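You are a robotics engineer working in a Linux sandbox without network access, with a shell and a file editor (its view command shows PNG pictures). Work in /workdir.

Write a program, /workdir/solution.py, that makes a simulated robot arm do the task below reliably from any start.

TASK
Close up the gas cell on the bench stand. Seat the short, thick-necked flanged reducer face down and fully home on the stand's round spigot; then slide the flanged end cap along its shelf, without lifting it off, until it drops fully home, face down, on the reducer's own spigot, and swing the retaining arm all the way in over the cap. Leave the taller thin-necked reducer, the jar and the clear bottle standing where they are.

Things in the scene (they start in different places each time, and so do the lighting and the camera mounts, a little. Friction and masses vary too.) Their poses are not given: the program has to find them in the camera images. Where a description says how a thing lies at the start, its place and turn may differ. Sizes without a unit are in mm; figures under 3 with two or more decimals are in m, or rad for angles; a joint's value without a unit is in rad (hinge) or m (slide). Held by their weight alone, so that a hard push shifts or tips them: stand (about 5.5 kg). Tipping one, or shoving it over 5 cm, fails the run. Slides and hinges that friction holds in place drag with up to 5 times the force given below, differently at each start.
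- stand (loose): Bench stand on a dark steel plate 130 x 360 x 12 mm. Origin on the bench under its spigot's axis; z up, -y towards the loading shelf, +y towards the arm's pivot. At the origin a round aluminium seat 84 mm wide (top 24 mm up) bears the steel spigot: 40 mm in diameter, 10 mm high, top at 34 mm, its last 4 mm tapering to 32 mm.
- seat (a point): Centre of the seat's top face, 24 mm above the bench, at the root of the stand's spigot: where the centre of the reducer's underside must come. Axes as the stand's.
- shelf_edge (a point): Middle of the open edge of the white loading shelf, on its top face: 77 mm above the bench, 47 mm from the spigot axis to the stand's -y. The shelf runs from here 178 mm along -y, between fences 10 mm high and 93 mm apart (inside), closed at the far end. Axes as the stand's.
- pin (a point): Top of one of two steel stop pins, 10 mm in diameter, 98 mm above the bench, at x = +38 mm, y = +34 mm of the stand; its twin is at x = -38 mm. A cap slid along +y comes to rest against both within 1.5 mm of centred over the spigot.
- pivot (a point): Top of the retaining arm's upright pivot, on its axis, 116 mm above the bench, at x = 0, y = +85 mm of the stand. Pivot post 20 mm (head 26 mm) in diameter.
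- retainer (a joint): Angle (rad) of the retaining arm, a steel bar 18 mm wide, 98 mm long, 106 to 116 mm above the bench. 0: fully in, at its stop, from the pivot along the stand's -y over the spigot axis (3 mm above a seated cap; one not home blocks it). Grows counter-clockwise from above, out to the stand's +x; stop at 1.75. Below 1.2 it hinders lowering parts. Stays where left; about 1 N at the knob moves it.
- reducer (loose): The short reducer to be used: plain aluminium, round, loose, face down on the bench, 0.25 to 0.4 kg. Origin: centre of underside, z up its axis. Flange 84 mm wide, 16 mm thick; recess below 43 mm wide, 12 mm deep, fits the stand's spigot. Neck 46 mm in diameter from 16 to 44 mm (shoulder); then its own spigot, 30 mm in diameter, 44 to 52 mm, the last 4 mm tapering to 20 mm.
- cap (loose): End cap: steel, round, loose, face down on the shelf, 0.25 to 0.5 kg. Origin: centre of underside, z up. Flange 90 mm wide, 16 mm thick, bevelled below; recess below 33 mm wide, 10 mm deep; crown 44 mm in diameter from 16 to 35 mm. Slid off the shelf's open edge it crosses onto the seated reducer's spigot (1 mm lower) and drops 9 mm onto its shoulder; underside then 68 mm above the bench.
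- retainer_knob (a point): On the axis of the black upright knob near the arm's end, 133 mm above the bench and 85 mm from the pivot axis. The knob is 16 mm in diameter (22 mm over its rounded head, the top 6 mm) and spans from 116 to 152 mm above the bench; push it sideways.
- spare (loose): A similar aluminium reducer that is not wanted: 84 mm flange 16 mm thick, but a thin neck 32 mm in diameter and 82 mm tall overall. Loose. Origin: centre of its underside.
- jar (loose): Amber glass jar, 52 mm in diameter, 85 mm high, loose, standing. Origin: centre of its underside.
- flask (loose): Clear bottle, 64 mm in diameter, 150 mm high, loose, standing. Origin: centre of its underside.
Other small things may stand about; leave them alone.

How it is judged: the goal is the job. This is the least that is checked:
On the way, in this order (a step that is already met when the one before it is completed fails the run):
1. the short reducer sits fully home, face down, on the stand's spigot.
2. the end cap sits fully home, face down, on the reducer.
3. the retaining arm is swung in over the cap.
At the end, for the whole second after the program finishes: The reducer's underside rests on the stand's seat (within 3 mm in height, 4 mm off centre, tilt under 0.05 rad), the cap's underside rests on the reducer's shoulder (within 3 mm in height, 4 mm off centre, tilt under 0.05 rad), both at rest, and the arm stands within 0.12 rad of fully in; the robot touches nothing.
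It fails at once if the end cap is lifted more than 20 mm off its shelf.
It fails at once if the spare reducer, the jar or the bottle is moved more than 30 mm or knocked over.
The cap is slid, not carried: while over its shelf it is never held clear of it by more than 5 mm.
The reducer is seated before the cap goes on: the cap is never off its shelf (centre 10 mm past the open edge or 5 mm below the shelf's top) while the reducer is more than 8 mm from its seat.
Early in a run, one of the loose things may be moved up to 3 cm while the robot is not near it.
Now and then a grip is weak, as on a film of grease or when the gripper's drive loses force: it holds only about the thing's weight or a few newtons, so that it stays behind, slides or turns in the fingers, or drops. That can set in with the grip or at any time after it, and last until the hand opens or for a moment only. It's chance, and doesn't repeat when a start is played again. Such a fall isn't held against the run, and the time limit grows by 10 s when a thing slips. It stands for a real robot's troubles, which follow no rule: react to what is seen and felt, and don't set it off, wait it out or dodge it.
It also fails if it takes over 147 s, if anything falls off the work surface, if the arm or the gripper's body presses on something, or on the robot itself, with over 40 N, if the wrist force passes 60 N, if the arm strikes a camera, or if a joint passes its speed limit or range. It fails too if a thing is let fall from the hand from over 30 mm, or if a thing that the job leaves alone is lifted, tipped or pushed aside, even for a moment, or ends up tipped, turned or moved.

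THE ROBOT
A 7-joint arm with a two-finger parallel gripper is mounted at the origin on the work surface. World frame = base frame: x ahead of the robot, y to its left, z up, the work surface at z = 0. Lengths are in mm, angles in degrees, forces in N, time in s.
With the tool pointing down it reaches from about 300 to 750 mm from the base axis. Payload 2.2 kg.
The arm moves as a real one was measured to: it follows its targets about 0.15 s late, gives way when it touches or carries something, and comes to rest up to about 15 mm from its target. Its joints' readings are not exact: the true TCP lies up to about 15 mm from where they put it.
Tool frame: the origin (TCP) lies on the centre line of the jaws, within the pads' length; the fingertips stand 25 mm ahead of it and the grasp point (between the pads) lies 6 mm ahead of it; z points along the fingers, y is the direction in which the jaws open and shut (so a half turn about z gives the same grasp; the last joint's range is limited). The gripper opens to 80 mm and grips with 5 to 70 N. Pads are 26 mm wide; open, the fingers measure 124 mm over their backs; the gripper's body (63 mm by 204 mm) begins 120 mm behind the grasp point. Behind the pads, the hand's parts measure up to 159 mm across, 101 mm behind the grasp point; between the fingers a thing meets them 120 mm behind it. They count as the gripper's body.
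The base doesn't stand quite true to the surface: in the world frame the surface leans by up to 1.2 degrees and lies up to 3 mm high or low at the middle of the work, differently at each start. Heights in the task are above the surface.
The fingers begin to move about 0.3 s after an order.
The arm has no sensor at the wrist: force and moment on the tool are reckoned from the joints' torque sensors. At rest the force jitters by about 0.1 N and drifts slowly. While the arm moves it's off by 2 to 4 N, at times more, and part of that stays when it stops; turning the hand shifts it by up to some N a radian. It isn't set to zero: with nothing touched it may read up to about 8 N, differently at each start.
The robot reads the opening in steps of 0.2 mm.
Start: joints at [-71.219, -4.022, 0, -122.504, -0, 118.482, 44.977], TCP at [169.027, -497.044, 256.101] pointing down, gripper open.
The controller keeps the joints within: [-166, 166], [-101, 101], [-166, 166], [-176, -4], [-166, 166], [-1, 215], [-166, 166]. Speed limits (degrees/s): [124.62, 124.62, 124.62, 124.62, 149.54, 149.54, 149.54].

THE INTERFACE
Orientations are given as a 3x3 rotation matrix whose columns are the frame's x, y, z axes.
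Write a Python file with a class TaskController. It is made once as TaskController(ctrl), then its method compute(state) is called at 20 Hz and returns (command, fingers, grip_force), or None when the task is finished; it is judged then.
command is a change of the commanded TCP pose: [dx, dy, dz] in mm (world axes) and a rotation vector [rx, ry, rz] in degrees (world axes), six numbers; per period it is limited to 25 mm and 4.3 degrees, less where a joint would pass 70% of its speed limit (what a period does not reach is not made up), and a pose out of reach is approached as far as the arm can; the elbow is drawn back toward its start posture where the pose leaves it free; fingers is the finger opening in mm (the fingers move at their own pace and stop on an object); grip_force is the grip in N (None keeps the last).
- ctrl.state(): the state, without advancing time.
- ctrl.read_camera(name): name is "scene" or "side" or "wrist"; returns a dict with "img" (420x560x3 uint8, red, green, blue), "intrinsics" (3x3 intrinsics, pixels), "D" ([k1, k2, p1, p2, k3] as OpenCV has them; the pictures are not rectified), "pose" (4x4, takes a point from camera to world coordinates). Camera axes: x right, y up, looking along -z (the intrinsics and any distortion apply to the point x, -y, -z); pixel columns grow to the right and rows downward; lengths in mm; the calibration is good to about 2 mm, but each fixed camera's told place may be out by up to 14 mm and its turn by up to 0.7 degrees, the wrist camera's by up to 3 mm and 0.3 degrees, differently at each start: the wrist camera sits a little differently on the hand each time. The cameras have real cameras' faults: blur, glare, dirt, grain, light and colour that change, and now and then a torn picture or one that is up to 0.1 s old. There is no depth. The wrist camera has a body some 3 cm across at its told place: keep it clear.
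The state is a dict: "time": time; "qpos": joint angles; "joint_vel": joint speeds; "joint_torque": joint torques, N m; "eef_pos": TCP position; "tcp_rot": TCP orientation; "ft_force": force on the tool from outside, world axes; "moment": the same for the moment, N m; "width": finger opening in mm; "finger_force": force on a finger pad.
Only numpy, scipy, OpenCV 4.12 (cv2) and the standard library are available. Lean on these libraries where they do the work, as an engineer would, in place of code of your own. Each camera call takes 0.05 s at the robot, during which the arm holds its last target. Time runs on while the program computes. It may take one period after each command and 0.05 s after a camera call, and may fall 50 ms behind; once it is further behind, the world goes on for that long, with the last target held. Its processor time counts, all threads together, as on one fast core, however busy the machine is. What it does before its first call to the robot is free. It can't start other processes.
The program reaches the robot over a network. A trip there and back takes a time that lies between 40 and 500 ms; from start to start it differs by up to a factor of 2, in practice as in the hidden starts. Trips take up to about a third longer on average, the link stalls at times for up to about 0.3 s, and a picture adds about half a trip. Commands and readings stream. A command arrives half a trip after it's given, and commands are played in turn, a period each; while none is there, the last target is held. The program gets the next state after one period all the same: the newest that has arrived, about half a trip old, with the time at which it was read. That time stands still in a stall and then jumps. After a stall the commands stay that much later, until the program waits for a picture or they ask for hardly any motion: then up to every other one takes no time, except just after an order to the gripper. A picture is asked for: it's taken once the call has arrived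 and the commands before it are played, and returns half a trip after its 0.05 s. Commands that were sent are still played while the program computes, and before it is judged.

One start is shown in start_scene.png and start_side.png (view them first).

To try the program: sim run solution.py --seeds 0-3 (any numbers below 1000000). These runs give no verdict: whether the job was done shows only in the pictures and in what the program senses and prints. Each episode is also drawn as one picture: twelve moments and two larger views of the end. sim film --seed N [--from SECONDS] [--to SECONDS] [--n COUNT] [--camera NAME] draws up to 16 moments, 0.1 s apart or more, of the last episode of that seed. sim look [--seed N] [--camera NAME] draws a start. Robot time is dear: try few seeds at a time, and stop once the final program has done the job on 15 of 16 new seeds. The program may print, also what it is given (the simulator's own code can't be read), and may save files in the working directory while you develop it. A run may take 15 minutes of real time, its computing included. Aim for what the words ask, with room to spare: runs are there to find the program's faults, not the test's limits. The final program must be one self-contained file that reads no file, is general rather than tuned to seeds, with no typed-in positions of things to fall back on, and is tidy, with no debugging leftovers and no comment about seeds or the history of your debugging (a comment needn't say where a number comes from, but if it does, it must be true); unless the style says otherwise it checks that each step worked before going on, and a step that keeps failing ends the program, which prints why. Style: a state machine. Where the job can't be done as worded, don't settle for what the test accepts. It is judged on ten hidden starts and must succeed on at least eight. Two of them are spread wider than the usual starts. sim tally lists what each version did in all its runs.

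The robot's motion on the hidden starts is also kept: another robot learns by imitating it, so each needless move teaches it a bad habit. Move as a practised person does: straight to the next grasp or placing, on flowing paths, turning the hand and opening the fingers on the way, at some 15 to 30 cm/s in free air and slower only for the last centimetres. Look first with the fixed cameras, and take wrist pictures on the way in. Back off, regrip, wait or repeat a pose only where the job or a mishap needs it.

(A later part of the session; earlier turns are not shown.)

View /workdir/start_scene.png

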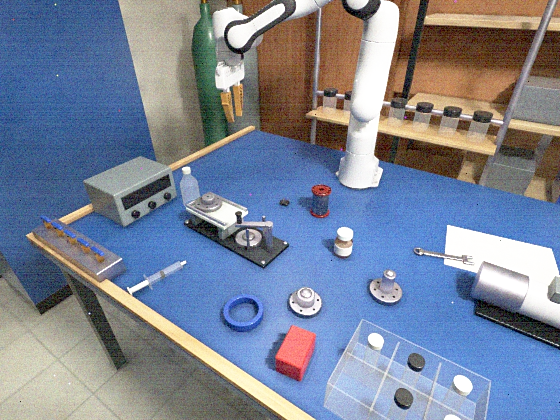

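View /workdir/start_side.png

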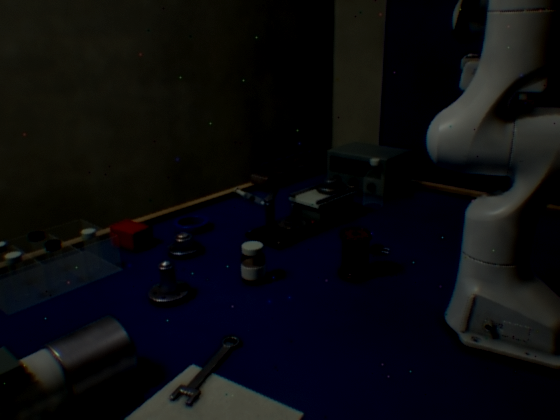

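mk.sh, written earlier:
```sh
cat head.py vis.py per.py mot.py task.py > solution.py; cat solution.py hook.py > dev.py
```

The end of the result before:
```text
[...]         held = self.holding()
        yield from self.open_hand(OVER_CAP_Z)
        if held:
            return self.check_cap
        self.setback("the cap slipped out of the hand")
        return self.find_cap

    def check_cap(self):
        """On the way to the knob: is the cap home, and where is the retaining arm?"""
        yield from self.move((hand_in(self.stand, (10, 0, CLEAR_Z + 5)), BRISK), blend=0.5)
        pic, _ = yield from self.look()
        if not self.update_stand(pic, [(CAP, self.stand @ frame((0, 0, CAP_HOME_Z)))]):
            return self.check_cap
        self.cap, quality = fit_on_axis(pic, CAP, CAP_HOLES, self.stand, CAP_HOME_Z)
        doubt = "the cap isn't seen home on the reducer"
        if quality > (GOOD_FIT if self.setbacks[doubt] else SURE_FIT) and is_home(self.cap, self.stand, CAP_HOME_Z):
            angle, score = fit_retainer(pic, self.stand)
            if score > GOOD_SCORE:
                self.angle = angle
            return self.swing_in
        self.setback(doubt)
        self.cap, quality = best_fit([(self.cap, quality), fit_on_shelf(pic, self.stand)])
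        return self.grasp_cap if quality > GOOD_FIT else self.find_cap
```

```bash
cd /workdir && sh mk.sh && wc -l solution.py && sed -n 1,520p solution.py
```

```bash
cd /workdir && cat mot.py
```

```bash
cd /workdir && cat task.py; sim tally
```

```text
1135 solution.py
"""Close up the gas cell: seat the reducer, slide the cap onto it and swing the retaining arm in.

The fixed cameras give rough places. On the way in to each move a wrist picture gives the exact
ones, by fitting solid models of the parts to the picture's edges. The job itself is a state
machine (TaskController); each state is a generator that yields one command per period and
returns the next state. Lengths are in mm and angles in degrees, but the retainer's angle in rad.
"""
from collections import Counter, deque
from itertools import combinations, product

import numpy as np
import cv2
from scipy.spatial.transform import Rotation

cv2.setNumThreads(1)

TIP = 25.0                  # fingertips, ahead of the TCP
PIVOT = (0, 85, 0)          # in the stand frame
KNOB_RADIUS = 85.0          # from the pivot
WRIST_CAMERA = np.array([[-0.001725, 0.971810, 0.235758, 68.63],        # its told pose, tool frame
                         [0.999998, 0.001828, -0.000219, -9.89],
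                         [-0.000644, 0.235757, -0.971812, -160.18],
                         [0, 0, 0, 1]])


# ---------------------------------------------------------------- geometry

def frame(pos=(0, 0, 0), yaw=0.0):
    """4x4 pose at pos, turned by yaw degrees about z."""
    c, s = np.cos(np.radians(yaw)), np.sin(np.radians(yaw))
    return np.array([[c, -s, 0, pos[0]], [s, c, 0, pos[1]], [0, 0, 1, pos[2]], [0, 0, 0, 1.0]])


def turn(degrees):
    return Rotation.from_rotvec(degrees, degrees=True).as_matrix()


def turn_between(a, b):
    """Rotation vector (degrees, world axes) that takes orientation a to b."""
    return Rotation.from_matrix(b @ a.T).as_rotvec(degrees=True)


def nudged(pose, step):
    """pose moved by step[:3] and turned about its own origin by step[3:]."""
    out = pose.copy()
    out[:3, 3] += step[:3]
    out[:3, :3] = turn(step[3:]) @ pose[:3, :3]
    return out


def apply(pose, points):
    return np.asarray(points, float) @ pose[:3, :3].T + pose[:3, 3]


def local(pose, points):
    return (np.asarray(points, float) - pose[:3, 3]) @ pose[:3, :3]


def heading(pose):
    return np.degrees(np.arctan2(pose[1, 0], pose[0, 0]))


def tilt_between(a, b):
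    return np.degrees(np.arccos(np.clip(a[:3, 2] @ b[:3, 2], -1, 1)))


def distance_to_segment(point, a, b):
    u = np.clip((point - a) @ (b - a) / ((b - a) @ (b - a) + 1e-9), 0, 1)
    return np.linalg.norm(a + u * (b - a) - point)


def segment(a, b, spacing):
    """Sample points along a straight edge, each with the edge's direction."""
    a, b = np.array(a, float), np.array(b, float)
    length = np.linalg.norm(b - a)
    n = max(1, round(length / spacing))
    u = (np.arange(n)[:, None] + 0.5) / n
    return np.hstack([a + u * (b - a), np.tile((b - a) / length, (n, 1))])


def circle(x, y, z, r, spacing):
    t = np.linspace(0, 2 * np.pi, max(8, round(2 * np.pi * r / spacing)), endpoint=False)
    c, s = np.cos(t), np.sin(t)
    return np.column_stack([x + r * c, y + r * s, z + 0 * t, -s, c, 0 * t])


def slab(start, ray, low, high):
    """Range of t over which start + t * ray lies between low and high."""
    ray = np.where(np.abs(ray) < 1e-9, 1e-9, ray)
    a, b = (low - start) / ray, (high - start) / ray
    return np.minimum(a, b), np.maximum(a, b)


SKIN = 0.4      # solids are shrunk by this much so that they don't hide their own edges


class Cylinder:
    def __init__(self, r, z0, z1, x=0.0, y=0.0, foot=True):
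        self.r, self.z0, self.z1, self.x, self.y, self.foot = r, z0, z1, x, y, foot

    def edges(self, eye, spacing):
        out = [circle(self.x, self.y, self.z1, self.r, spacing)]
        if self.foot:
            out.append(circle(self.x, self.y, self.z0, self.r, spacing))
        dx, dy = eye[0] - self.x, eye[1] - self.y
        if np.hypot(dx, dy) > 1.5 * self.r and self.z1 - self.z0 > spacing:
            for side in (-1, 1):
                t = np.arctan2(dy, dx) + side * np.arccos(self.r / np.hypot(dx, dy))
                x, y = self.x + self.r * np.cos(t), self.y + self.r * np.sin(t)
                out.append(segment((x, y, self.z0), (x, y, self.z1), spacing))
        return np.vstack(out)

    def hides(self, points, eye):
        ray = eye - points
        p, d = points[:, :2] - (self.x, self.y), ray[:, :2]
        a, b = (d * d).sum(1) + 1e-9, (p * d).sum(1)
        disc = b * b - a * ((p * p).sum(1) - (self.r - SKIN) ** 2)
        root = np.sqrt(np.maximum(disc, 0))
        t0, t1 = slab(points[:, 2], ray[:, 2], self.z0 - SKIN, self.z1 - SKIN)
        return np.maximum(np.maximum(t0, (-b - root) / a), 0) < np.minimum(t1, (root - b) / a)


class Box:
    def __init__(self, x, y, z, faint=False):
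        self.low, self.high = np.array([x, y, z], float).T
        self.faint = faint              # its edges are too weak and crowded to be fitted

    def edges(self, eye, spacing):
        if self.faint:
            return np.zeros((0, 6))
        (x0, y0, z0), (x1, y1, z1) = self.low, self.high
        ring = [(x0, y0), (x1, y0), (x1, y1), (x0, y1)]
        return np.vstack([segment((*a, z), (*b, z), 1.5 * spacing) for z in (z0, z1)
                          for a, b in zip(ring, ring[1:] + ring[:1])])

    def hides(self, points, eye):
        t0, t1 = slab(points, eye - points, self.low + SKIN, self.high - SKIN)
        return np.maximum(t0.max(1), 0) < t1.min(1)


class Holes:
    """Ring of six bolt holes in a flange."""

    def __init__(self, ring, r, z):
        t = np.radians(np.arange(0, 360, 60))
        self.samples = np.vstack([circle(ring * np.cos(a), ring * np.sin(a), z, r, 0.6) for a in t])

    def edges(self, eye, spacing):
        return self.samples

    def hides(self, points, eye):
        return np.zeros(len(points), bool)


# The parts, each in its own frame. Sizes that the task doesn't give were measured in pictures.
STAND = [Box((-65, 65), (-245, 115), (0, 12)),
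         Box((-55.5, 55.5), (-225, -47), (69, 77)),
         Box((-52.5, -46.5), (-225, -49), (77, 87), faint=True),
         Box((46.5, 52.5), (-225, -49), (77, 87), faint=True),
         Box((-46.5, 46.5), (-225, -219), (77, 87), faint=True),
         Cylinder(42, 12, 24, foot=False), Cylinder(20, 24, 30, foot=False),
         Cylinder(5, 12, 98, -38, 34, False), Cylinder(5, 12, 98, 38, 34, False),
         Cylinder(10, 12, 106, 0, 85, False), Cylinder(13, 106, 116, 0, 85, False),
         Cylinder(6, 12, 15, -56, 106, False), Cylinder(6, 12, 15, 56, 106, False)]
RETAINER = [Box((-9, 9), (-98, 0), (106, 116)), Cylinder(8, 116, 146, 0, -85, False),
            Cylinder(11, 146, 150, 0, -85, False)]
REDUCER = [Cylinder(41.8, 0, 16), Cylinder(22.8, 16, 44), Cylinder(15, 44, 48, foot=False)]
SPARE = [Cylinder(42, 0, 16), Cylinder(16, 16, 74), Cylinder(11, 74, 80, foot=False)]
JAR = [Cylinder(26, 0, 62), Cylinder(23, 70, 85)]
CAP = [Cylinder(44.7, 3, 16), Cylinder(21.8, 16, 35), Cylinder(3.4, 34, 35, foot=False)]
REDUCER_HOLES = [Holes(32.5, 3, 16)]
SPARE_HOLES = [Holes(29, 3, 16)]
CAP_HOLES = [Holes(34, 3, 16)]


# ---------------------------------------------------------------- vision

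class Picture:
    """A rectified picture with its edge field, in which solid models are sought and fitted."""

    def __init__(self, shot, colours=np.eye(3)):
        self.K = np.array(shot["intrinsics"], float)
        img = cv2.undistort(shot["img"], self.K, np.array(shot["D"], float))
        self.img = cv2.GaussianBlur(cv2.transform(np.sqrt(img.astype(np.float32) + 8), colours), (0, 0), 0.7)
        self.free = np.zeros(img.shape[:2], np.uint8)
        self.free[5:-5, 5:-5] = 1
        gx, gy = (cv2.Sobel(self.img, cv2.CV_32F, *d, scale=0.125) for d in ((1, 0), (0, 1)))
        xx, yy, xy = (cv2.transform(g, np.ones((1, 3))) for g in (gx * gx, gy * gy, gx * gy))
        self.noise = np.sqrt(np.median((xx + yy)[::3, ::3])) + 0.03
        # Edge direction as a double-angle vector, whose length saturates at 1 on a clear edge.
        self.field = np.dstack([xx - yy, 2 * xy]) / (xx + yy + (2.5 * self.noise) ** 2)[..., None]
        self.blurred = {}
        self.place(np.array(shot["pose"], float))

    def place(self, pose):
        self.pose, self.eye = pose, pose[:3, 3]
        self.P = self.K @ np.diag([1, -1, -1]) @ pose[:3, :3].T

    def project(self, points):
        h = (points - self.eye) @ self.P.T
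        return h[..., :2] / np.maximum(h[..., 2:], 1)

    def normals(self, points, tangents):
        t = self.project(points + tangents) - self.project(points)
        return t[..., ::-1] * (1, -1) / (np.linalg.norm(t, axis=-1, keepdims=True) + 1e-9)

    def sees(self, uv):
        h, w = self.free.shape
        return self.free[np.clip(uv[:, 1], 0, h - 1).astype(int), np.clip(uv[:, 0], 0, w - 1).astype(int)] > 0

    def outline(self, model, pose, others=(), spacing=4.0):
        """Points and directions (model frame) of the edges that no solid hides."""
        eye = local(pose, self.eye)
        samples = np.vstack([solid.edges(eye, spacing) for solid in model])
        for solids, at in ((model, pose), *others):
            points, eye = local(at, apply(pose, samples[:, :3])), local(at, self.eye)
            samples = samples[~np.any([solid.hides(points, eye) for solid in solids], axis=0)]
        return samples[:, :3], samples[:, 3:]

    def scores(self, outline, pose, shifts, blur):
        """How well the outline lies on the picture's edges, for each shift of the pose."""
        if blur not in self.blurred:
            field = self.field * self.free[..., None]
            self.blurred[blur] = cv2.GaussianBlur(field, (0, 0), blur) * max(1, blur / 1.5)
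        points, tangents = apply(pose, outline[0]), outline[1] @ pose[:3, :3].T
        if len(points) == 0:
            return np.zeros(len(shifts))
        nx, ny = self.normals(points + shifts.mean(0), tangents).T
        wanted = np.column_stack([nx * nx - ny * ny, 2 * nx * ny]).astype(np.float32)
        a, b = ((points - self.eye) @ self.P.T).astype(np.float32), (shifts @ self.P.T).astype(np.float32)
        u, v, w = (b[:, None, k] + a[:, k] for k in range(3))
        found = cv2.remap(self.blurred[blur], u / w, v / w, cv2.INTER_NEAREST)
        return found.reshape(len(shifts), -1) @ wanted.ravel() / len(points)

    def search(self, model, poses, shifts, blur, others=(), spacing=4.0):
        """The best of the poses, each tried at all the shifts: (score, pose)."""
        best = []
        for pose in poses:
            s = self.scores(self.outline(model, pose, others, spacing), pose, shifts, blur)
            best.append((s.max(), frame(shifts[s.argmax()]) @ pose))
        return max(best, key=lambda b: b[0])

    def nearest_edges(self, uv, normals, reach):
        """Offset along each normal to the clearest edge near by, and that edge's weight."""
        along = np.arange(-reach - 1, reach + 1.01, 0.5)
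        rows = uv[:, None] + along[:, None] * normals[:, None]
        across = (normals[:, ::-1] * (1, -1))[:, None]
        profile = sum(cv2.remap(self.img, (rows + k * across).astype(np.float32), None, cv2.INTER_LINEAR)
                      for k in (-1, 0, 1)) / 3
        slope = np.linalg.norm(profile[:, 2:] - profile[:, :-2], axis=2)
        before, here, after, at = slope[:, :-2], slope[:, 1:-1], slope[:, 2:], along[2:-2]
        merit = np.sqrt(here) * ((here >= before) & (here > after)) * np.exp(-0.7 * (at / reach) ** 2)
        pick = np.arange(len(uv)), merit.argmax(1)
        a, b, c = before[pick], here[pick], after[pick]
        offset = at[pick[1]] + np.clip(0.25 * (c - a) / np.maximum(2 * b - a - c, 1e-6), -0.25, 0.25)
        return offset, (merit[pick] > 0) * b * b / (b * b + (3 * self.noise) ** 2)

    def fit(self, model, pose, prior, spread, others=(), reaches=(5, 3, 2, 2)):
        """Pull the model onto the edges, held near prior by spread (mm and degrees, world axes).

        Returns the pose and the share of its visible outline that lies on an edge.
        """
        points, tangents = self.outline(model, pose, others)
        keep = self.sees(self.project(apply(pose, points)))
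        points, tangents = points[keep], tangents[keep]
        if len(points) < 12:
            return pose, 0.0
        for reach in reaches:
            world = apply(pose, points)
            uv, normals = self.project(world), self.normals(world, tangents @ pose[:3, :3].T)
            offset, weight = self.nearest_edges(uv, normals, reach)
            slopes = np.column_stack([((self.project(apply(nudged(pose, d), points)) - uv) * normals).sum(1)
                                      for d in 0.1 * np.eye(6)]) / 0.1
            away = np.r_[pose[:3, 3] - prior[:3, 3], turn_between(prior[:3, :3], pose[:3, :3])]
            hold, step = 1 / np.square(spread), np.zeros(6)
            for scale in (reach, reach / 2, reach / 3, reach / 3):
                w = 0.3 * weight / (1 + ((offset - slopes @ step) / scale) ** 2) ** 2
                step = np.linalg.solve(slopes.T * w @ slopes + np.diag(hold),
                                       slopes.T @ (w * offset) - hold * away)
            pose = nudged(pose, step)
        return pose, float(np.mean(weight * (np.abs(offset - slopes @ step) < 1.0)))


def grid(reach, step, heights=(0,)):
    """Horizontal shifts on a square grid."""
    r = np.arange(-(reach // step), reach // step + 1) * step
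    return np.stack(np.meshgrid(r, r, heights), -1).reshape(-1, 3).astype(float)


# ---------------------------------------------------------------- finding things

GOOD_FIT = 0.35             # least share of a fitted outline that has to lie on edges
SURE_FIT = 0.55             # a share that leaves no doubt
GOOD_SCORE = 0.25           # least score of a search


class Fingers:
    """The two wedge-shaped fingers, in the tool frame."""

    def __init__(self, opening):
        self.w = opening / 2

    def corners(self, side, z):
        """Back inner, front inner and front outer corner of a finger's cross-section."""
        inner, outer = side * (self.w - 0.2), side * (self.w + 2 + 0.41 * (TIP - z))
        return np.array([(-12.5, inner, z), (12.5, inner, z), (12.5, outer, z)])

    def edges(self, eye, spacing):
        out = []
        for side in (-1, 1):
            tip, root = self.corners(side, TIP), self.corners(side, -25)
            out += [segment(tip[0], tip[1], 1.2), segment(tip[0], root[0], 2.5), segment(tip[2], root[2], 2.5)]
        return np.vstack(out)

    def hides(self, points, eye):
        return np.zeros(len(points), bool)

    def mask(self, pic, tool):
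        for side in (-1, 1):
            uv = pic.project(apply(tool, np.vstack([self.corners(side, z) for z in (TIP, -105)])))
            hull = cv2.convexHull(np.round(uv).astype(np.int32))
            cv2.fillConvexPoly(pic.free, hull, 0)
            cv2.polylines(pic.free, [hull], True, 0, 8)


def retainer_pose(stand, angle):
    return stand @ frame(PIVOT, np.degrees(angle))


def knob_at(stand, angle, z=0.0):
    return apply(retainer_pose(stand, angle), (0, -KNOB_RADIUS, z))


def on_plate(stand, points, margin):
    p = local(stand, points)
    return (np.abs(p[..., 0]) < 65 + margin) & (np.abs(p[..., 1] + 65) < 180 + margin)


def peaks(places, scores, count, apart):
    """The best places, no two of them closer than apart: a list of (score, place)."""
    found, scores = [], scores.copy()
    for _ in range(count):
        k = scores.argmax()
        found.append((scores[k], places[k]))
        scores[np.linalg.norm(places - places[k], axis=1) < apart] = -1
    return found


def tiles(size):
    """Centres of squares that cover the bench in front of the robot, as far as it reaches."""
    return [np.array([x, y, 0.0]) for x in np.arange(260, 820, size) + size / 2
            for y in np.arange(-600, 600, size) + size / 2 if np.hypot(x, y) < 800]


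def survey_stand(pic):
    """The stand's rough pose from a fixed camera: (score, pose)."""
    centres, shifts, rough = tiles(140), grid(65, 11), []
    for yaw in range(-49, 50, 7):
        outline = pic.outline(STAND, frame(np.mean(centres, axis=0), yaw), spacing=14)
        for centre in centres:
            s = pic.scores(outline, frame(centre, yaw), shifts, 2.0)
            rough.append((s.max(), centre + shifts[s.argmax()], yaw))
    rough.sort(key=lambda r: -r[0])
    return max((pic.search(STAND, [frame(pos, yaw + d) for d in (-3, 0, 3)], grid(12, 3), 1.0, spacing=8)
                for _, pos, yaw in rough[:4]), key=lambda r: r[0])


def bench_scores(pic, model):
    """Score of the model at each place of a regular grid on the bench: (places, scores)."""
    places = np.stack(np.meshgrid(np.arange(260, 820, 3.5), np.arange(-560, 560, 3.5), [0.0]), -1)[:, :, 0]
    scores = np.zeros(places.shape[:2], np.float32)
    for i in range(0, scores.shape[0], 40):
        for j in range(0, scores.shape[1], 40):
            block = places[i:i + 40, j:j + 40].reshape(-1, 3)
            centre = frame(block.mean(0))
            if np.hypot(*centre[:2, 3]) < 860:
                outline = pic.outline(model, centre, spacing=8)
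                scores[i:i + 40, j:j + 40] = pic.scores(outline, centre, block - centre[:3, 3], 0.8).reshape(40, 40)
    return places.reshape(-1, 3), scores


def survey_loose(main, second, stand):
    """Likely places of the reducer (the best first) and the places of the spare and of the jar."""
    options = []
    for model in (REDUCER, SPARE, JAR):
        places, scores = bench_scores(main, model)
        # The two cameras disagree by some centimetres, so the second only lends support.
        support = cv2.dilate(bench_scores(second, model)[1], np.ones((21, 21), np.uint8))
        total = (scores + 0.7 * support).ravel() * ~on_plate(stand, places, 20)
        options.append(peaks(places, total, 5, 60))
    distinct = (trio for trio in product(*options)
                if all(np.linalg.norm(a[1] - b[1]) > 60 for a, b in combinations(trio, 2)))
    reducer, spare, jar = (place for _, place in max(distinct, key=lambda trio: sum(s for s, _ in trio)))
    others = [p for score, p in options[0] if score > 2 * GOOD_SCORE and np.linalg.norm(p - reducer) > 1]
    return [reducer, *others], spare, jar


def best_fit(fits):
    return max(fits, key=lambda fit: fit[1])


def seek_stand(pic, guess, reach, others=()):
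    """The stand's pose in a wrist picture, within reach of a rough guess: (pose, quality)."""
    turned = [guess @ frame(yaw=d) for d in (-7.5, -5, -2.5, 0, 2.5, 5, 7.5)]
    _, rough = pic.search(STAND, turned, grid(reach, 4), 3.0, others, 8)
    fits = []
    for rise in (-6, 0, 6):
        turned = [rough @ frame((0, 0, rise), d) for d in (-1.2, 0, 1.2)]
        _, pose = pic.search(STAND, turned, grid(6, 1.5), 1.2, others, 6)
        fits.append(pic.fit(STAND, pose, rough, (10, 10, 5, 0.8, 0.8, 3), others))
    return best_fit(fits)


def fit_retainer(pic, stand):
    """The retaining arm's angle: (angle, score)."""
    def score(angle):
        pose = retainer_pose(stand, angle)
        return pic.scores(pic.outline(RETAINER, pose, spacing=3), pose, np.zeros((1, 3)), 1.2)[0]

    rough = max(np.arange(0, 1.76, 0.035), key=score)
    angle = max(rough + np.arange(-3, 4) * 0.01, key=score)
    return angle, score(angle)


def fit_flanged(pic, model, holes, guess, spread, others=()):
    """Refine the pose of a round flanged part, using its bolt holes too: (pose, quality)."""
    pose, _ = pic.fit(model, guess, guess, (*spread, 0.1), others, (5, 3))
    spins = [pose @ frame(yaw=spin) for spin in range(-30, 30, 3)]
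    _, pose = pic.search(holes, spins, grid(2, 1), 0.8, [(model, pose), *others])
    prior = guess @ frame(yaw=heading(np.linalg.inv(guess) @ pose))
    return pic.fit(model + holes, pose, prior, (*spread, 5), others, (3, 2, 2))


def calibrate_mount(shot, tool, fingers):
    """Shift (tool frame) of the wrist camera that puts the fingers where they are seen, or None."""
    pic = Picture(shot, colours=np.array([[1.0, 0, -1]] * 3))       # orange against blue or grey
    _, seen = pic.search([fingers], [tool], grid(4, 0.5), 1.0)
    seen, quality = pic.fit([fingers], seen, tool, (3, 3, 1.5, 0.02, 0.02, 0.02), reaches=(4, 3, 2))
    return frame(-local(tool, seen[:3, 3])) if quality > 0.3 else None


def seek_reducer(pic, guess, stand, fallen):
    """The short reducer's pose near the guess, or None. One that has fallen may lie askew, or on the stand.

    Each flange that is found is fitted as the short reducer and as the spare, whose neck and bolt
    ring differ, and is taken only if the short one matches clearly better.
    """
    others = [(STAND, stand)]
    if fallen:
        shifts, leans, spread = grid(230, 4.5, (0, 30, 70)), grid(16, 8), (6, 6, 6, 5, 5)
        near = grid(8, 2, range(-15, 16, 5))
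    else:
        shifts, leans, spread, near = grid(130, 3.5), grid(0, 1), (6, 6, 1.5, 0.5, 0.5), grid(4, 1)

    def match(model, holes, poses):
        _, rough = pic.search(model, poses, near, 1.2)
        pose, quality = fit_flanged(pic, model, holes, rough, spread, others)
        neck, ring = (pic.scores(pic.outline(part, pose, [(model, pose), *others]), pose, grid(0, 1), 0.8)[0]
                      for part in (model[1:], holes))
        return (neck + ring) / 2, quality, pose

    scores = pic.scores(pic.outline(REDUCER, guess, spacing=9), guess, shifts, 1.8)
    found = []
    for _, shift in peaks(shifts, scores, 4 if fallen else 3, 50):
        place = frame(shift) @ guess
        short, quality, pose = match(REDUCER, REDUCER_HOLES, [nudged(place, np.r_[0, 0, 0, lean]) for lean in leans])
        plausible = short > 0.42 if fallen else short > 0.22 and not on_plate(stand, pose[:3, 3], 0)
        if plausible and quality > GOOD_FIT:
            tall = match(SPARE, SPARE_HOLES, [nudged(guess, np.r_[pose[:3, 3] - guess[:3, 3], 0, 0, 0])])[0]
            if short > tall + 0.1:
                found.append((pose, short))
    return best_fit(found)[0] if found else None


def seek_neighbour(pic, model, guess):
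    """A better place for the spare or the jar if the picture shows it, else the guess."""
    score, pose = pic.search(model, [frame(guess)], grid(40, 2.5), 1.5, spacing=6)
    return pose[:3, 3] if score > 0.3 else guess


def fit_held(pic, tool, in_hand):
    """The pose of the reducer between the fingers, where it may have slid or swung: (pose, quality)."""
    shifts = np.array(list(product(range(-9, 10), (-1, 0, 1), [0]))) @ tool[:3, :3].T

    def attempt(slid, swung, spread):
        guess = tool @ nudged(in_hand, (0, 0, slid, 0, swung, 0))
        pose, quality = fit_flanged(pic, REDUCER, REDUCER_HOLES, pic.search(REDUCER, [guess], shifts, 1.5)[1], spread)
        return pose, quality - 0.004 * abs(slid + 2)

    fit = best_fit(attempt(slid, 0, (4, 4, 2, 0.7, 0.7)) for slid in (-5, -2, 2))
    if fit[1] > SURE_FIT:
        return fit
    return best_fit([fit, *(attempt(slid, swung, (4, 4, 4, 4, 4)) for slid in (2, 9, 16) for swung in (-12, 0, 12))])


def fit_on_axis(pic, model, holes, stand, z):
    """Pose of a part that should be on the spigot's axis at height z: (pose, quality)."""
    fits = []
    for rise, tip in ((0, 0), (8, 0), (6, -5)):     # home, riding on the spigot, or tipped onto it
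        guess = stand @ nudged(np.eye(4), (0, 0, z + rise, tip, 0, 0))
        _, rough = pic.search(model, [guess], grid(9, 1.5), 1.2)
        fits.append(fit_flanged(pic, model, holes, rough, (5, 5, 5, 2 - tip, 2 - tip)))
    return best_fit(fits)


def fit_on_shelf(pic, stand):
    """Pose of the cap, anywhere between the shelf's far end and the spigot: (pose, quality)."""
    poses = [stand @ frame((0, y, SHELF_Z)) for y in (-160, -115, -70, -25)]
    _, rough = pic.search(CAP, poses, np.outer(np.arange(-24, 24.1, 1.5), stand[:3, 1]), 1.5)
    return fit_flanged(pic, CAP, CAP_HOLES, rough, (3, 3, 2, 0.5, 0.5))


def is_home(part, stand, z):
    """A part that misses its spigot stands 9 mm higher, or tipped; heights are seen to some 3 mm."""
    x, y, height = local(stand, part[:3, 3])
    return np.hypot(x, y) < 4.8 and height < z + 5.5 and tilt_between(part, stand) < 4


# ---------------------------------------------------------------- motion
```

```text


# ---------------------------------------------------------------- motion

PERIOD = 0.05
LINKS = [(0, 333, 0), (0, 0, -90), (0, 316, 90), (82.5, 0, 90), (-82.5, 384, -90), (0, 0, 90), (88, 0, 90)]
FLANGE, TOOL = 107.0, 287.3             # from the last joint, along its axis
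# Compliance, friction and steady torque error of the arm, fitted to recordings of its motion (SI units).
JOINT_STIFFNESS = np.diag([40.0, 30, 50, 25, 35, 25, 10])
FLANGE_STIFFNESS = np.diag([900.0, 900, 900, 17, 17, 17])
JOINT_FRICTION = np.array([0.8, 1.5, 0.6, 0.68, 0.87, 0.86, 0.38])
JOINT_BIAS = np.array([0.5, -0.55, 0.4, 0.6, 0.0, 0.27, 0.06])
# True joint angles less their readings, calibrated from wrist pictures of the stand.
JOINT_OFFSETS = np.radians([0.0, 0.52, 0.47, -0.03, 1.17, -0.61, 0.71])
DOWN = np.diag([1.0, -1.0, -1.0])


def kinematics(q):
    """TCP pose (mm) and the Jacobians (m, rad) of the TCP and of the flange."""
    pose, axes, origins = np.eye(4), [], []
    for (a, d, twist), angle in zip(LINKS, q):
        ct, st, c, s = np.cos(np.radians(twist)), np.sin(np.radians(twist)), np.cos(angle), np.sin(angle)
        pose = pose @ [[c, -s, 0, a], [s * ct, c * ct, -st, -st * d], [s * st, c * st, ct, ct * d], [0, 0, 0, 1]]
        axes.append(pose[:3, 2])
        origins.append(pose[:3, 3])
    jacobians = [np.hstack([np.cross(axes, apply(pose, (0, 0, length)) - origins) / 1000, axes]).T
                 for length in (TOOL, FLANGE)]
    return pose @ frame((0, 0, TOOL), -45), *jacobians


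def correction(readings):
    """The transform that takes poses as the robot tells them to true ones, at these readings."""
    return kinematics(readings + JOINT_OFFSETS)[0] @ np.linalg.inv(kinematics(readings)[0])


def to_pose(way):
    """A waypoint is (x, y, z, lean about x, lean about y, yaw) of the downward pointing hand."""
    pose = frame(way[:3], way[5])
    pose[:3, :3] = turn((way[3], way[4], 0)) @ pose[:3, :3] @ DOWN
    return pose


def to_way(pose):
    yaw = (heading(pose) + 135) % 360 - 135
    return np.r_[pose[:3, 3], turn_between(frame(yaw=yaw)[:3, :3] @ DOWN, pose[:3, :3])[:2], yaw]


def hand_in(base, pos, yaw=90.0):
    """Waypoint for the TCP at pos in the frame base, pointing down base's z, its x at yaw."""
    return to_way(base @ to_pose(np.r_[pos, 0, 0, yaw]))


def within_reach(way):
    """The same waypoint, with the hand leaning outward where the arm is too short otherwise."""
    r = np.hypot(way[0], way[1])
    short = np.hypot(r - 88, way[2] + TOOL - 333) - 702
    lean = np.degrees(max(short, 0) / (TOOL - 20))
    return way + np.r_[0, 0, 0, lean * way[1] / r, -lean * way[0] / r, 0]


def flowing_path(start, legs, blend):
    """One waypoint per period along legs of (waypoint, speed), corners rounded over blend seconds."""
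    ways, times = [start], [0.0]
    for way, speed in legs:
        change = way - ways[-1]
        times.append(times[-1] + max(np.linalg.norm(change[:3]) / speed, np.linalg.norm(change[3:]) / 70, 1e-3))
        ways.append(way)
    window = np.hanning(round(blend / PERIOD) + 2)[1:-1]
    t = np.arange(2 - len(window), np.ceil(times[-1] / PERIOD) + len(window)) * PERIOD
    return np.column_stack([np.convolve(np.interp(t, times, column), window / window.sum(), "valid")
                            for column in np.transpose(ways)])


class Arm:
    """Turns wanted hand poses into commands, leading the soft arm by its friction and its load."""

    def __init__(self, state):
        self.sense(state)
        self.q = np.radians(state["qpos"]) + JOINT_OFFSETS
        self.sent = np.linalg.inv(self.to_true) @ self.pose
        self.way = to_way(self.pose)
        self.drag = np.zeros(7)             # share of each joint's friction that is being overcome
        self.load = self.lift = 0.0         # weight in the hand, and the part of it made up so far

    def sense(self, state):
        told = frame(state["eef_pos"])
        told[:3, :3] = state["tcp_rot"]
        self.to_true = correction(np.radians(state["qpos"]))
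        self.pose = self.to_true @ told
        self.time, self.pos, self.width = state["time"], self.pose[:3, 3], state["width"]
        self.force, self.squeeze = np.array(state["ft_force"]), state["finger_force"]

    def command(self, way):
        self.way = way
        wanted = to_pose(within_reach(way))
        pose, tip, flange = kinematics(self.q)
        error = np.r_[(wanted[:3, 3] - pose[:3, 3]) / 1000, np.radians(turn_between(pose[:3, :3], wanted[:3, :3]))]
        inverse = np.linalg.pinv(tip)
        elbow = np.eye(7)[2] * -0.04 * self.q[2]
        dq = inverse @ error + elbow - inverse @ (tip @ elbow)
        self.q = self.q + dq
        self.drag += (np.sign(dq) - self.drag) * np.minimum(np.abs(dq) / np.radians(0.1), 0.4)
        self.lift += np.clip(self.load - self.lift, -0.5, 0.5)
        torque = JOINT_BIAS + JOINT_FRICTION * self.drag + tip[2] * self.lift
        lead = tip @ np.linalg.solve(JOINT_STIFFNESS + flange.T @ FLANGE_STIFFNESS @ flange, torque)
        target = nudged(wanted, np.r_[1000 * lead[:3], np.degrees(lead[3:])])
        target = np.linalg.inv(correction(self.q - JOINT_OFFSETS)) @ target
        step = np.r_[target[:3, 3] - self.sent[:3, 3], turn_between(self.sent[:3, :3], target[:3, :3])]
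        step /= max(1, np.linalg.norm(step[:3]) / 22, np.linalg.norm(step[3:]) / 4.1)
        self.sent = nudged(self.sent, step)
        return step
```

```text


# ---------------------------------------------------------------- the job

FAST, BRISK, SLOW = 260.0, 170.0, 55.0      # mm/s
SEAT_Z, SHELF_Z, CAP_HOME_Z = 24.0, 77.0, 68.0
CLEAR_Z = 200.0             # TCP height at which the fingertips pass over everything
OVER_CAP_Z = 165.0          # ... over the cap
GRASP_Z = 49.0              # TCP above the reducer's underside: fingertips 8 mm over its flange
CROWN_Z = 122.0             # TCP height at the cap's crown: fingertips 4 mm over its flange
KNOB_Z = 155.0              # TCP height with the knob between the fingers
HOVER_Z = 120.0             # the carried reducer's underside, just over pins and pivot
OPEN, GRASP_OPENING, KNOB_OPENING, SHUT = 80.0, 68.0, 40.0, 26.0
HELD_WIDTHS = (33.0, 49.0)  # openings read with the neck or the crown pressed into the soft pads
GRIP_FORCE = 55.0
REDUCER_WEIGHT = 3.2        # N, mid-range
CAP_RELIEF = 1.6            # N of the cap's weight that the hand bears: less than the lightest cap's
KNOB_PLAY = (KNOB_OPENING - 22) / 2 / KNOB_RADIUS       # the hand leads the knob by this angle
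ARM_OUT, ARM_CLEAR, ARM_IN = 1.52, 1.28, 0.05
FINGER_DELAY = 0.35         # s
TRIES = 5


class Failure(Exception):
    pass


def hand_clearance(tcp, yaw, obstacles):
    """Least gap between the open hand and upright cylinders given as (centre, radius, top)."""
    gaps = []
    for centre, radius, top in obstacles:
        height = top - (tcp[2] - TIP) + 8
        if height > 0:
            if height < 115:
                half = (14, GRASP_OPENING / 2 + 6 + 0.41 * height)
            else:
                half = (32, 80 if height < 139 else 102)
            beyond = np.abs(local(frame(tcp, yaw), centre)[:2]) - half
            gaps.append(np.linalg.norm(np.maximum(beyond, 0)) + min(beyond.max(), 0) - radius)
    return min(gaps, default=np.inf)


def usable_yaw(pos, yaw):
    """The nearest hand yaw at pos that keeps the last joint well inside its range."""
    bearing = np.degrees(np.arctan2(pos[1], pos[0]))
    return np.clip(yaw, bearing - 100, min(bearing + 190, 215))


class TaskController:
    def __init__(self, ctrl):
        self.ctrl = ctrl
        self.arm = None
        self.opening = OPEN
        self.mount = None               # correction of the wrist camera's told place, tool frame
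        self.stand = self.angle = None  # the stand's pose and the retainer's angle
        self.reducer = self.cap = None  # their poses, as last seen
        self.in_hand = None             # the reducer's pose in the tool frame
        self.candidates = []            # places at which to look for the reducer, the best first
        self.tried = []                 # ... and places at which it wasn't
        self.spare = self.jar = None    # their places
        self.handled = False            # the reducer has been in the hand
        self.held_back = False          # the last swing in met resistance
        self.exit = ()                  # legs with which the next move has to start
        self.setbacks = Counter()
        self.machine = self.run()

    def compute(self, state):
        self.arm = self.arm or Arm(state)
        self.arm.sense(state)
        command = next(self.machine, None)
        return None if command is None else (command, self.opening, GRIP_FORCE)

    def run(self):
        state = self.survey
        try:
            while state:
                state = yield from state()
            print("Done: the reducer is seated, the cap is home and the retaining arm is in.")
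        except Failure as reason:
            print(f"Stopped in {state.__name__}: {reason}.")

    def setback(self, what):
        """Note that a step didn't work, and give up once that has happened too often."""
        self.setbacks[what] += 1
        if self.setbacks[what] >= TRIES:
            raise Failure(f"{what}, {TRIES} times")
        print(f"Trying again: {what}.")
        return self.setbacks[what]

    # ---- moving

    def move(self, *legs, blend=0.6, stop=None):
        """Flow along any pending exit legs and then these; brake, and return False, if stop() holds."""
        legs, self.exit = (*self.exit, *legs), ()
        for way in flowing_path(self.arm.way, legs, blend):
            if stop and stop():
                step = way - self.arm.way
                for share in (0.7, 0.4, 0.15):
                    yield self.arm.command(self.arm.way + share * step)
                return False
            yield self.arm.command(way)
        return True

    def hold(self, seconds, until=None):
        for _ in range(round(seconds / PERIOD)):
            if until and until():
                return
            yield self.arm.command(self.arm.way)

    def come_to_rest(self, arrived, abort=None):
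        """Hold until the late readings show that the hand has stopped, at its goal or short of it."""
        seen, start = deque(maxlen=3), self.arm.time

        def done():
            if not seen or self.arm.time > seen[-1][0]:
                seen.append((self.arm.time, self.arm.pos))
            still = len(seen) == 3 and np.linalg.norm(seen[0][1] - seen[-1][1]) < 0.6
            return (abort and abort()) or (still and (arrived() or self.arm.time > start + 1.1))

        yield from self.hold(2.5, done)

    def above(self, z):
        """Waypoint straight over the present one, at height z in the stand's frame at least."""
        rise = max(z - local(self.stand, self.arm.way[:3])[2], 0)
        return self.arm.way + np.r_[rise * self.stand[:3, 2], 0, 0, 0]

    def close_hand(self):
        """Close the fingers, until they are felt to squeeze or are seen to be shut."""
        self.opening = SHUT
        yield from self.hold(2.0, lambda: self.arm.width < HELD_WIDTHS[0]
                             or (self.holding() and self.arm.squeeze > 0.1 * GRIP_FORCE))

    def holding(self):
        return HELD_WIDTHS[0] < self.arm.width < HELD_WIDTHS[1]

    def open_hand(self, rise_to):
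        """Stop pressing and open the fingers; the next move then starts by rising to a height."""
        self.opening, self.arm.load = GRASP_OPENING, 0.0
        if self.holding():
            yield from self.move((np.r_[self.arm.pos, self.arm.way[3:]], BRISK), blend=0.25)
        yield from self.hold(FINGER_DELAY)
        self.exit = [(self.above(rise_to), BRISK)]

    # ---- looking

    def look(self):
        """A wrist picture with the fingers masked out, and the tool's pose when it was taken."""
        yield from self.hold(0.2)
        shot = self.ctrl.read_camera("wrist")
        self.arm.sense(self.ctrl.state())
        shot = dict(shot, pose=self.arm.to_true @ shot["pose"])
        tool, fingers = shot["pose"] @ np.linalg.inv(WRIST_CAMERA), Fingers(self.arm.width)
        if self.mount is None and self.opening >= GRASP_OPENING:
            self.mount = calibrate_mount(shot, tool, fingers)
        pic = Picture(shot)
        pic.place(tool @ (np.eye(4) if self.mount is None else self.mount) @ WRIST_CAMERA)
        fingers.mask(pic, tool)
        return pic, tool

    def fixed_pictures(self):
        return [Picture(self.ctrl.read_camera(name)) for name in ("scene", "side")]

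    def retainer(self):
        return RETAINER, retainer_pose(self.stand, self.angle)

    def update_stand(self, pic, others=()):
        """Fit the stand afresh. True if it is seen about where it was; if not, look again."""
        others, before = [self.retainer(), *others], self.stand
        pose, quality = pic.fit(STAND, before, before, (3, 3, 3, 0.3, 0.3, 1), others)
        if quality < SURE_FIT:
            pose, quality = best_fit([(pose, quality), seek_stand(pic, before, 45, others)])
        if quality > GOOD_FIT:
            self.stand = pose
            if np.linalg.norm(pose[:2, 3] - before[:2, 3]) < 5:
                return True
        self.setback("the stand isn't seen where it was")
        return False

    # ---- states: the stand

    def survey(self):
        """Rough places of everything, from the fixed cameras."""
        yield from self.hold(PERIOD)
        pics = self.fixed_pictures()
        for pic in pics:
            score, self.stand = survey_stand(pic)
            if score > GOOD_SCORE:
                self.candidates, self.spare, self.jar = survey_loose(*pics, self.stand)
                return self.inspect_stand
        self.setback("the fixed cameras don't show the stand")
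        return self.survey

    def inspect_stand(self):
        """The stand's exact pose and the retainer's angle, on the way to the reducer."""
        self.opening = OPEN
        yield from self.move((hand_in(self.stand, (10, 0, 235)), FAST), blend=0.8)
        pic, _ = yield from self.look()
        pose, quality = seek_stand(pic, self.stand, 80)
        self.angle, score = fit_retainer(pic, pose)
        if quality > GOOD_FIT:
            self.stand = pose
            if score > GOOD_SCORE:
                return self.find_reducer if self.angle > ARM_CLEAR else self.swing_out
        if self.setback("the wrist camera doesn't show the stand and its arm") == 2:
            return self.survey
        return self.inspect_stand

    # ---- states: the retaining arm

    def knob_way(self, angle, z=KNOB_Z):
        """Hand pose that straddles the knob, the jaws roughly along its path."""
        way = hand_in(self.stand, local(self.stand, knob_at(self.stand, angle, z)), 98 + 0.55 * np.degrees(angle))
        way[5] = usable_yaw(way, way[5])
        return way

    def hand_angle(self):
        x, y, _ = local(self.stand, self.arm.pos) - PIVOT
        return np.arctan2(x, -y)

    def swing(self, goal, slack):
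        """Come down around the knob and push it to within slack of the angle goal; True if it got there."""
        self.opening = KNOB_OPENING
        sense = np.sign(goal - self.angle)
        end = goal + sense * (KNOB_PLAY + 0.1)

        def shortfall():
            return sense * (goal - self.hand_angle()) + KNOB_PLAY

        def reached():
            return shortfall() < slack and local(self.stand, self.arm.pos)[2] < KNOB_Z + 10

        arc = [(self.knob_way(a), 120 if abs(a - end) > 0.25 else 70) for a in np.linspace(self.angle, end, 13)[1:]]
        yield from self.move((self.knob_way(self.angle, CLEAR_Z + 3), BRISK), (self.knob_way(self.angle), 100), *arc,
                             blend=0.5)
        yield from self.come_to_rest(reached)
        if not reached() and shortfall() < slack + 0.1:     # a stiff hinge holds the soft arm back
            yield from self.move((self.knob_way(end + sense * 0.05), SLOW), blend=0.3)
            yield from self.come_to_rest(reached)
        self.angle = goal if reached() else goal - sense * shortfall()
        free = self.angle + sense * KNOB_PLAY / 2
        self.exit = [(self.knob_way(free), 100), (self.knob_way(free, CLEAR_Z + 5), BRISK)]
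        return reached()

    def swing_out(self):
        """Swing the retaining arm out of the way."""
        done = yield from self.swing(ARM_OUT, 0.15)
        if not done:
            self.setback("the retaining arm didn't swing out")
        if self.cap is not None:
            return self.find_cap
        return self.find_reducer if done else self.inspect_stand

    def swing_in(self):
        """Swing the retaining arm in to its stop."""
        self.held_back = not (yield from self.swing(0.0, 0.025))
        return self.check_arm

    def check_arm(self):
        """With the hand clear: is the retaining arm in? If the cap blocked it, that is seated anew."""
        yield from self.move((self.knob_way(self.angle - KNOB_PLAY / 2, CLEAR_Z + 5), BRISK), blend=0.5)
        pic, _ = yield from self.look()
        if not self.update_stand(pic, [(CAP, self.cap)]):
            return self.check_arm
        angle, score = fit_retainer(pic, self.stand)
        if score < GOOD_SCORE:
            self.setback("the retaining arm can't be made out")
            return self.check_arm
        self.angle = angle
        if angle < ARM_IN:
            return None
        self.setback("the retaining arm isn't fully in")
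        return self.swing_out if self.held_back and angle > 0.15 else self.swing_in

    # ---- states: the reducer

    def grasp_yaw(self, place):
        """The hand's yaw at the reducer: as it will be at the seat, unless something is in the way."""
        obstacles = [(self.spare, 16, 82), (self.jar, 26, 85), (knob_at(self.stand, self.angle), 11, 152)]
        obstacles += [(apply(self.retainer()[1], (0, -d, 0)), 13, 116) for d in (0, 30, 60, 90)]
        obstacles += [(apply(self.stand, (x, 34, 0)), 5, 98) for x in (-38, 38)]
        obstacles += [(apply(self.stand, (x, y, 0)), 12, 87) for x in (-45, 0, 45) for y in range(-215, -50, 20)]
        tcp, best = place + (0, 0, GRASP_Z - self.stand[2, 3]), heading(self.stand) + 90
        return max(usable_yaw(place, best + np.arange(-90, 91, 5)),
                   key=lambda yaw: min(hand_clearance(tcp, yaw, obstacles), 28) - 0.1 * abs(yaw - best))

    def find_reducer(self):
        """Fly in over the reducer's likely place; make sure it is the short one and fix its pose."""
        self.opening = GRASP_OPENING
        guess = self.stand @ frame((*local(self.stand, self.candidates[0])[:2], 0))
        place = guess[:3, 3]
        yield from self.move((hand_in(frame(place, self.grasp_yaw(place)), (-40, 0, CLEAR_Z + 5), 0), FAST))
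        pic, _ = yield from self.look()
        self.reducer = seek_reducer(pic, guess, self.stand, self.handled)
        if self.reducer is None:
            if self.setback("the short reducer isn't seen standing where it was expected") > 1 or self.handled:
                self.tried.append(place)
                fresh = survey_loose(*self.fixed_pictures(), self.stand)[0]
                self.candidates = [p for p in fresh if all(np.linalg.norm((p - t)[:2]) > 60 for t in self.tried)]
                if not self.candidates:
                    raise Failure("the short reducer isn't to be found standing face down")
            return self.find_reducer
        self.tried = []
        if not self.handled:
            shift = self.reducer[:3, 3] - place
            self.spare = seek_neighbour(pic, SPARE, self.spare + shift)
            self.jar = seek_neighbour(pic, JAR, self.jar + shift)
        self.candidates = [self.reducer[:3, 3]]
        return self.check_reducer if is_home(self.reducer, self.stand, SEAT_Z) else self.grasp_reducer

    def grasp_reducer(self):
        """Take the reducer by its neck."""
        yaw = self.grasp_yaw(self.reducer[:3, 3]) - heading(self.reducer)
        over, near, at = (hand_in(self.reducer, (0, 0, GRASP_Z + rise), yaw) for rise in (100, 18, 0))
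        if np.linalg.norm(self.reducer[:2, 3] - knob_at(self.stand, self.angle)[:2]) < 130:
            over[2] = max(over[2], self.stand[2, 3] + CLEAR_Z)
        yield from self.move((over, FAST), (near, 200), (at, SLOW), blend=0.5)
        self.handled = True
        return self.grip_reducer

    def grip_reducer(self):
        yield from self.close_hand()
        if not self.holding():
            return (yield from self.let_go("the fingers didn't close on the reducer's neck"))
        self.in_hand = np.linalg.inv(self.arm.pose) @ self.reducer
        self.in_hand[1, 3] = 0          # the jaws have centred it
        self.arm.load = REDUCER_WEIGHT
        return self.carry_reducer

    def let_go(self, why):
        """Open the hand, to look for the reducer again."""
        self.setback(why)
        yield from self.open_hand(CLEAR_Z)
        return self.find_reducer

    def seat_way(self, z, x=0.0, y=0.0):
        """Hand pose that puts the held reducer's underside at (x, y, z) of the stand, square to it."""
        spin = heading(to_pose(np.r_[0, 0, 0, 0, 0, 90]) @ self.in_hand)
        return to_way(self.stand @ frame((x, y, z), spin) @ np.linalg.inv(self.in_hand))

    def held_at(self):
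        """Where the held reducer's underside is, in the stand's frame."""
        return local(self.stand, apply(self.arm.pose, self.in_hand[:3, 3]))

    def carry_reducer(self):
        """Lift the reducer over whatever lies on the way and bring it over the seat."""
        gap = distance_to_segment(knob_at(self.stand, self.angle)[:2], self.reducer[:2, 3], self.stand[:2, 3])
        height = 175 if gap < 80 else 142
        start, held, squeezes = self.arm.way, deque([self.arm.pos], 5), [self.arm.squeeze]

        def weak_at_lift_off():
            return self.arm.squeeze < min(0.55 * GRIP_FORCE, max(squeezes)) and self.arm.way[2] - start[2] < 12

        def trouble():
            squeezes.append(self.arm.squeeze)
            if self.holding():
                held.append(self.arm.pos)
            return not self.holding() or weak_at_lift_off()

        if (yield from self.move((self.above(height + GRASP_Z), 200), (self.seat_way(height), FAST),
                                 (self.seat_way(HOVER_Z), 110), stop=trouble)):
            return self.aim_reducer
        if self.holding() and self.arm.way[2] - start[2] < 25:
            self.setback("the grip on the reducer went weak")
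            self.arm.load = 0.0
            yield from self.move((start, SLOW), blend=0.3)
            self.opening = GRASP_OPENING
            yield from self.hold(2.0, lambda: self.arm.width > HELD_WIDTHS[1])
            return self.grip_reducer
        self.candidates = [held[0]]
        return (yield from self.let_go("the reducer slipped out of the hand"))

    def aim_reducer(self):
        """See the reducer in the hand and the stop pins in one picture."""
        if np.linalg.norm(self.arm.way - self.seat_way(HOVER_Z)) > 3:
            yield from self.move((self.seat_way(HOVER_Z), 90))
        pic, tool = yield from self.look()
        if not self.holding():
            self.candidates = [self.arm.pos]
            return (yield from self.let_go("the reducer slipped out of the hand"))
        held, quality = fit_held(pic, tool, self.in_hand)
        if quality < GOOD_FIT:
            self.setback("the reducer in the hand can't be made out")
            return self.aim_reducer
        self.in_hand = np.linalg.inv(tool) @ held
        if not self.update_stand(pic, [(REDUCER, held)]):
            return self.aim_reducer
        angle, score = fit_retainer(pic, self.stand)
        if score > GOOD_SCORE:
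            self.angle = angle
        if self.angle < 1.0:
            raise Failure("the retaining arm is back in the reducer's way")
        return self.seat_reducer

    def seat_reducer(self):
        """Lower the reducer between pins and shelf, and press it lightly onto its seat."""
        rest = self.arm.force[2]

        def blocked():
            return self.arm.force[2] - rest > 14 or not self.holding()

        def home():
            return self.held_at()[2] < SEAT_Z + 7

        yield from self.move((self.seat_way(HOVER_Z - 10), 45), (self.seat_way(SEAT_Z + 12), 65),
                             (self.seat_way(SEAT_Z - 4), 35), blend=0.4, stop=blocked)
        yield from self.come_to_rest(home, lambda: blocked() and not home())
        if self.holding() and self.held_at()[2] > SEAT_Z + 18:
            self.setback("the reducer caught on its way down")
            return self.aim_reducer
        if self.holding() and not home():
            ring = np.radians(np.arange(0, 361, 45))        # it rides on the spigot: feel around
            yield from self.move(*[(self.seat_way(SEAT_Z, 6 * np.cos(t), 6 * np.sin(t)), 18) for t in ring],
                                 (self.seat_way(SEAT_Z - 3), 18), blend=0.3, stop=home)
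            yield from self.come_to_rest(home)
        yield from self.open_hand(OVER_CAP_Z)
        return self.check_reducer

    def check_reducer(self):
        """On the way to the cap: is the reducer home, and where is the cap?"""
        yield from self.move((hand_in(self.stand, (0, -85, 175)), BRISK))
        pic, _ = yield from self.look()
        if not self.update_stand(pic, [(REDUCER, self.stand @ frame((0, 0, SEAT_Z)))]):
            return self.check_reducer
        self.reducer, quality = fit_on_axis(pic, REDUCER, REDUCER_HOLES, self.stand, SEAT_Z)
        if quality < GOOD_FIT or not is_home(self.reducer, self.stand, SEAT_Z):
            self.candidates = [self.stand[:3, 3]]
            return (yield from self.let_go("the reducer isn't home on the stand"))
        self.cap, quality = fit_on_shelf(pic, self.stand)
        return self.grasp_cap if quality > GOOD_FIT else self.find_cap

    # ---- states: the cap

    def find_cap(self):
        """Look for the cap along the whole shelf."""
        self.opening = OPEN
        yield from self.move((hand_in(self.stand, (0, -90, 220)), BRISK))
        pic, _ = yield from self.look()
        self.cap, quality = fit_on_shelf(pic, self.stand)
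        if quality > GOOD_FIT:
            return self.grasp_cap
        self.setback("the cap can't be made out on its shelf")
        return self.check_cap

    def grasp_cap(self):
        """Take the cap by its crown."""
        self.opening = GRASP_OPENING
        x, y, _ = local(self.stand, self.cap[:3, 3])
        over, near, at = (hand_in(self.stand, (x, y, z)) for z in (OVER_CAP_Z, CROWN_Z + 14, CROWN_Z))
        yield from self.move((over, 200), (near, BRISK), (at, SLOW), blend=0.5)
        yield from self.close_hand()
        if self.holding():
            return self.slide_cap
        self.setback("the fingers didn't close on the cap's crown")
        yield from self.open_hand(OVER_CAP_Z)
        return self.find_cap

    def slide_cap(self):
        """Slide the cap up to the stop pins and let it sink home.

        The hand bears part of its weight, and eases its nose up while it crosses the shelf's
        edge, the heel staying down: else it pitches there and catches on the reducer's spigot.
        """
        self.arm.load = CAP_RELIEF
        start, rest = local(self.stand, self.arm.way[:3])[1], self.arm.force
        home_x, home_y = np.clip(local(self.stand, self.reducer[:3, 3])[:2], -1.2, 1.2)
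        drop = SHELF_Z - CAP_HOME_Z

        def at(y, rise=0.0, nose_up=0.0):
            x = home_x if y > -20 else 0.0
            return hand_in(self.stand @ nudged(frame((x, y, CROWN_Z + rise)), (0, 0, 0, nose_up, 0, 0)), (0, 0, 0))

        def trouble():
            return not self.holding() or (rest - self.arm.force) @ self.stand[:3, 1] > 14

        def there():
            return local(self.stand, self.arm.pos)[1] > home_y - 4

        crossing = [(at(max(start, -75), 0.5, 1.5), 140), (at(max(start, -30), 0.5, 1.5), 75)]
        for lead in (3.5, 9):           # the soft arm trails its target by the cap's friction
            yield from self.move(*crossing, (at(home_y + lead, -1), 45), (at(home_y + lead - 1, -4), 12),
                                 (at(home_y, -drop - 4), 30), blend=0.5, stop=trouble)
            yield from self.come_to_rest(lambda: there() and local(self.stand, self.arm.pos)[2] < CROWN_Z - 7, trouble)
            if trouble() or there():
                break
            crossing = [(at(home_y), SLOW)]
        held = self.holding()
        yield from self.open_hand(OVER_CAP_Z)
        if held:
            return self.check_cap
        self.setback("the cap slipped out of the hand")
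        return self.find_cap

    def check_cap(self):
        """On the way to the knob: is the cap home, and where is the retaining arm?"""
        yield from self.move((hand_in(self.stand, (10, 0, CLEAR_Z + 5)), BRISK), blend=0.5)
        pic, _ = yield from self.look()
        if not self.update_stand(pic, [(CAP, self.stand @ frame((0, 0, CAP_HOME_Z)))]):
            return self.check_cap
        self.cap, quality = fit_on_axis(pic, CAP, CAP_HOLES, self.stand, CAP_HOME_Z)
        doubt = "the cap isn't seen home on the reducer"
        if quality > (GOOD_FIT if self.setbacks[doubt] else SURE_FIT) and is_home(self.cap, self.stand, CAP_HOME_Z):
            angle, score = fit_retainer(pic, self.stand)
            if score > GOOD_SCORE:
                self.angle = angle
            return self.swing_in
        self.setback(doubt)
        self.cap, quality = best_fit([(self.cap, quality), fit_on_shelf(pic, self.stand)])
        return self.grasp_cap if quality > GOOD_FIT else self.find_cap
version 1, probe0.py: 2 runs, on seeds 0-1; peak wrist force 0 N, highest fall 0 mm, largest shift of a thing to be left alone 0 mm
version 2, probe1.py: 4 runs, on seeds 0-3; peak wrist force 2 N, highest fall 0 mm, largest shift of a thing to be left alone 0 mm
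version 3, probe0.py: 16 runs, on seeds 4-19; peak wrist force 0 N, highest fall 0 mm, largest shift of a thing to be left alone 0 mm
version 4, dev.py: 2 runs, on seeds 0-1; peak wrist force 15 N, highest fall 1 mm, largest shift of a thing to be left alone 0 mm
version 5, dev.py: 4 runs, on seeds 1-4; peak wrist force 14 N, highest fall 0 mm, largest shift of a thing to be left alone 0 mm
version 6, dev.py: 4 runs, on seeds 3,5-7; peak wrist force 21 N, highest fall 0 mm, largest shift of a thing to be left alone 0 mm
version 7, dev_soft.py: 2 runs, on seeds 6,8; peak wrist force 7 N, highest fall 0 mm, largest shift of a thing to be left alone 0 mm
version 8, dev.py: 4 runs, on seeds 9-12; peak wrist force 11 N, highest fall 0 mm, largest shift of a thing to be left alone 0 mm
version 9, dev_fault.py: 4 runs, on seeds 13-16; peak wrist force 20 N, highest fall 146 mm, largest shift of a thing to be left alone 33 mm
version 10, dev.py: 8 runs, on seeds 17-24; peak wrist force 13 N, highest fall 0 mm, largest shift of a thing to be left alone 0 mm
version 11, dev.py: 3 runs, on seeds 21-23; peak wrist force 10 N, highest fall 0 mm, largest shift of a thing to be left alone 0 mm
The program as it stands hasn't run.
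```

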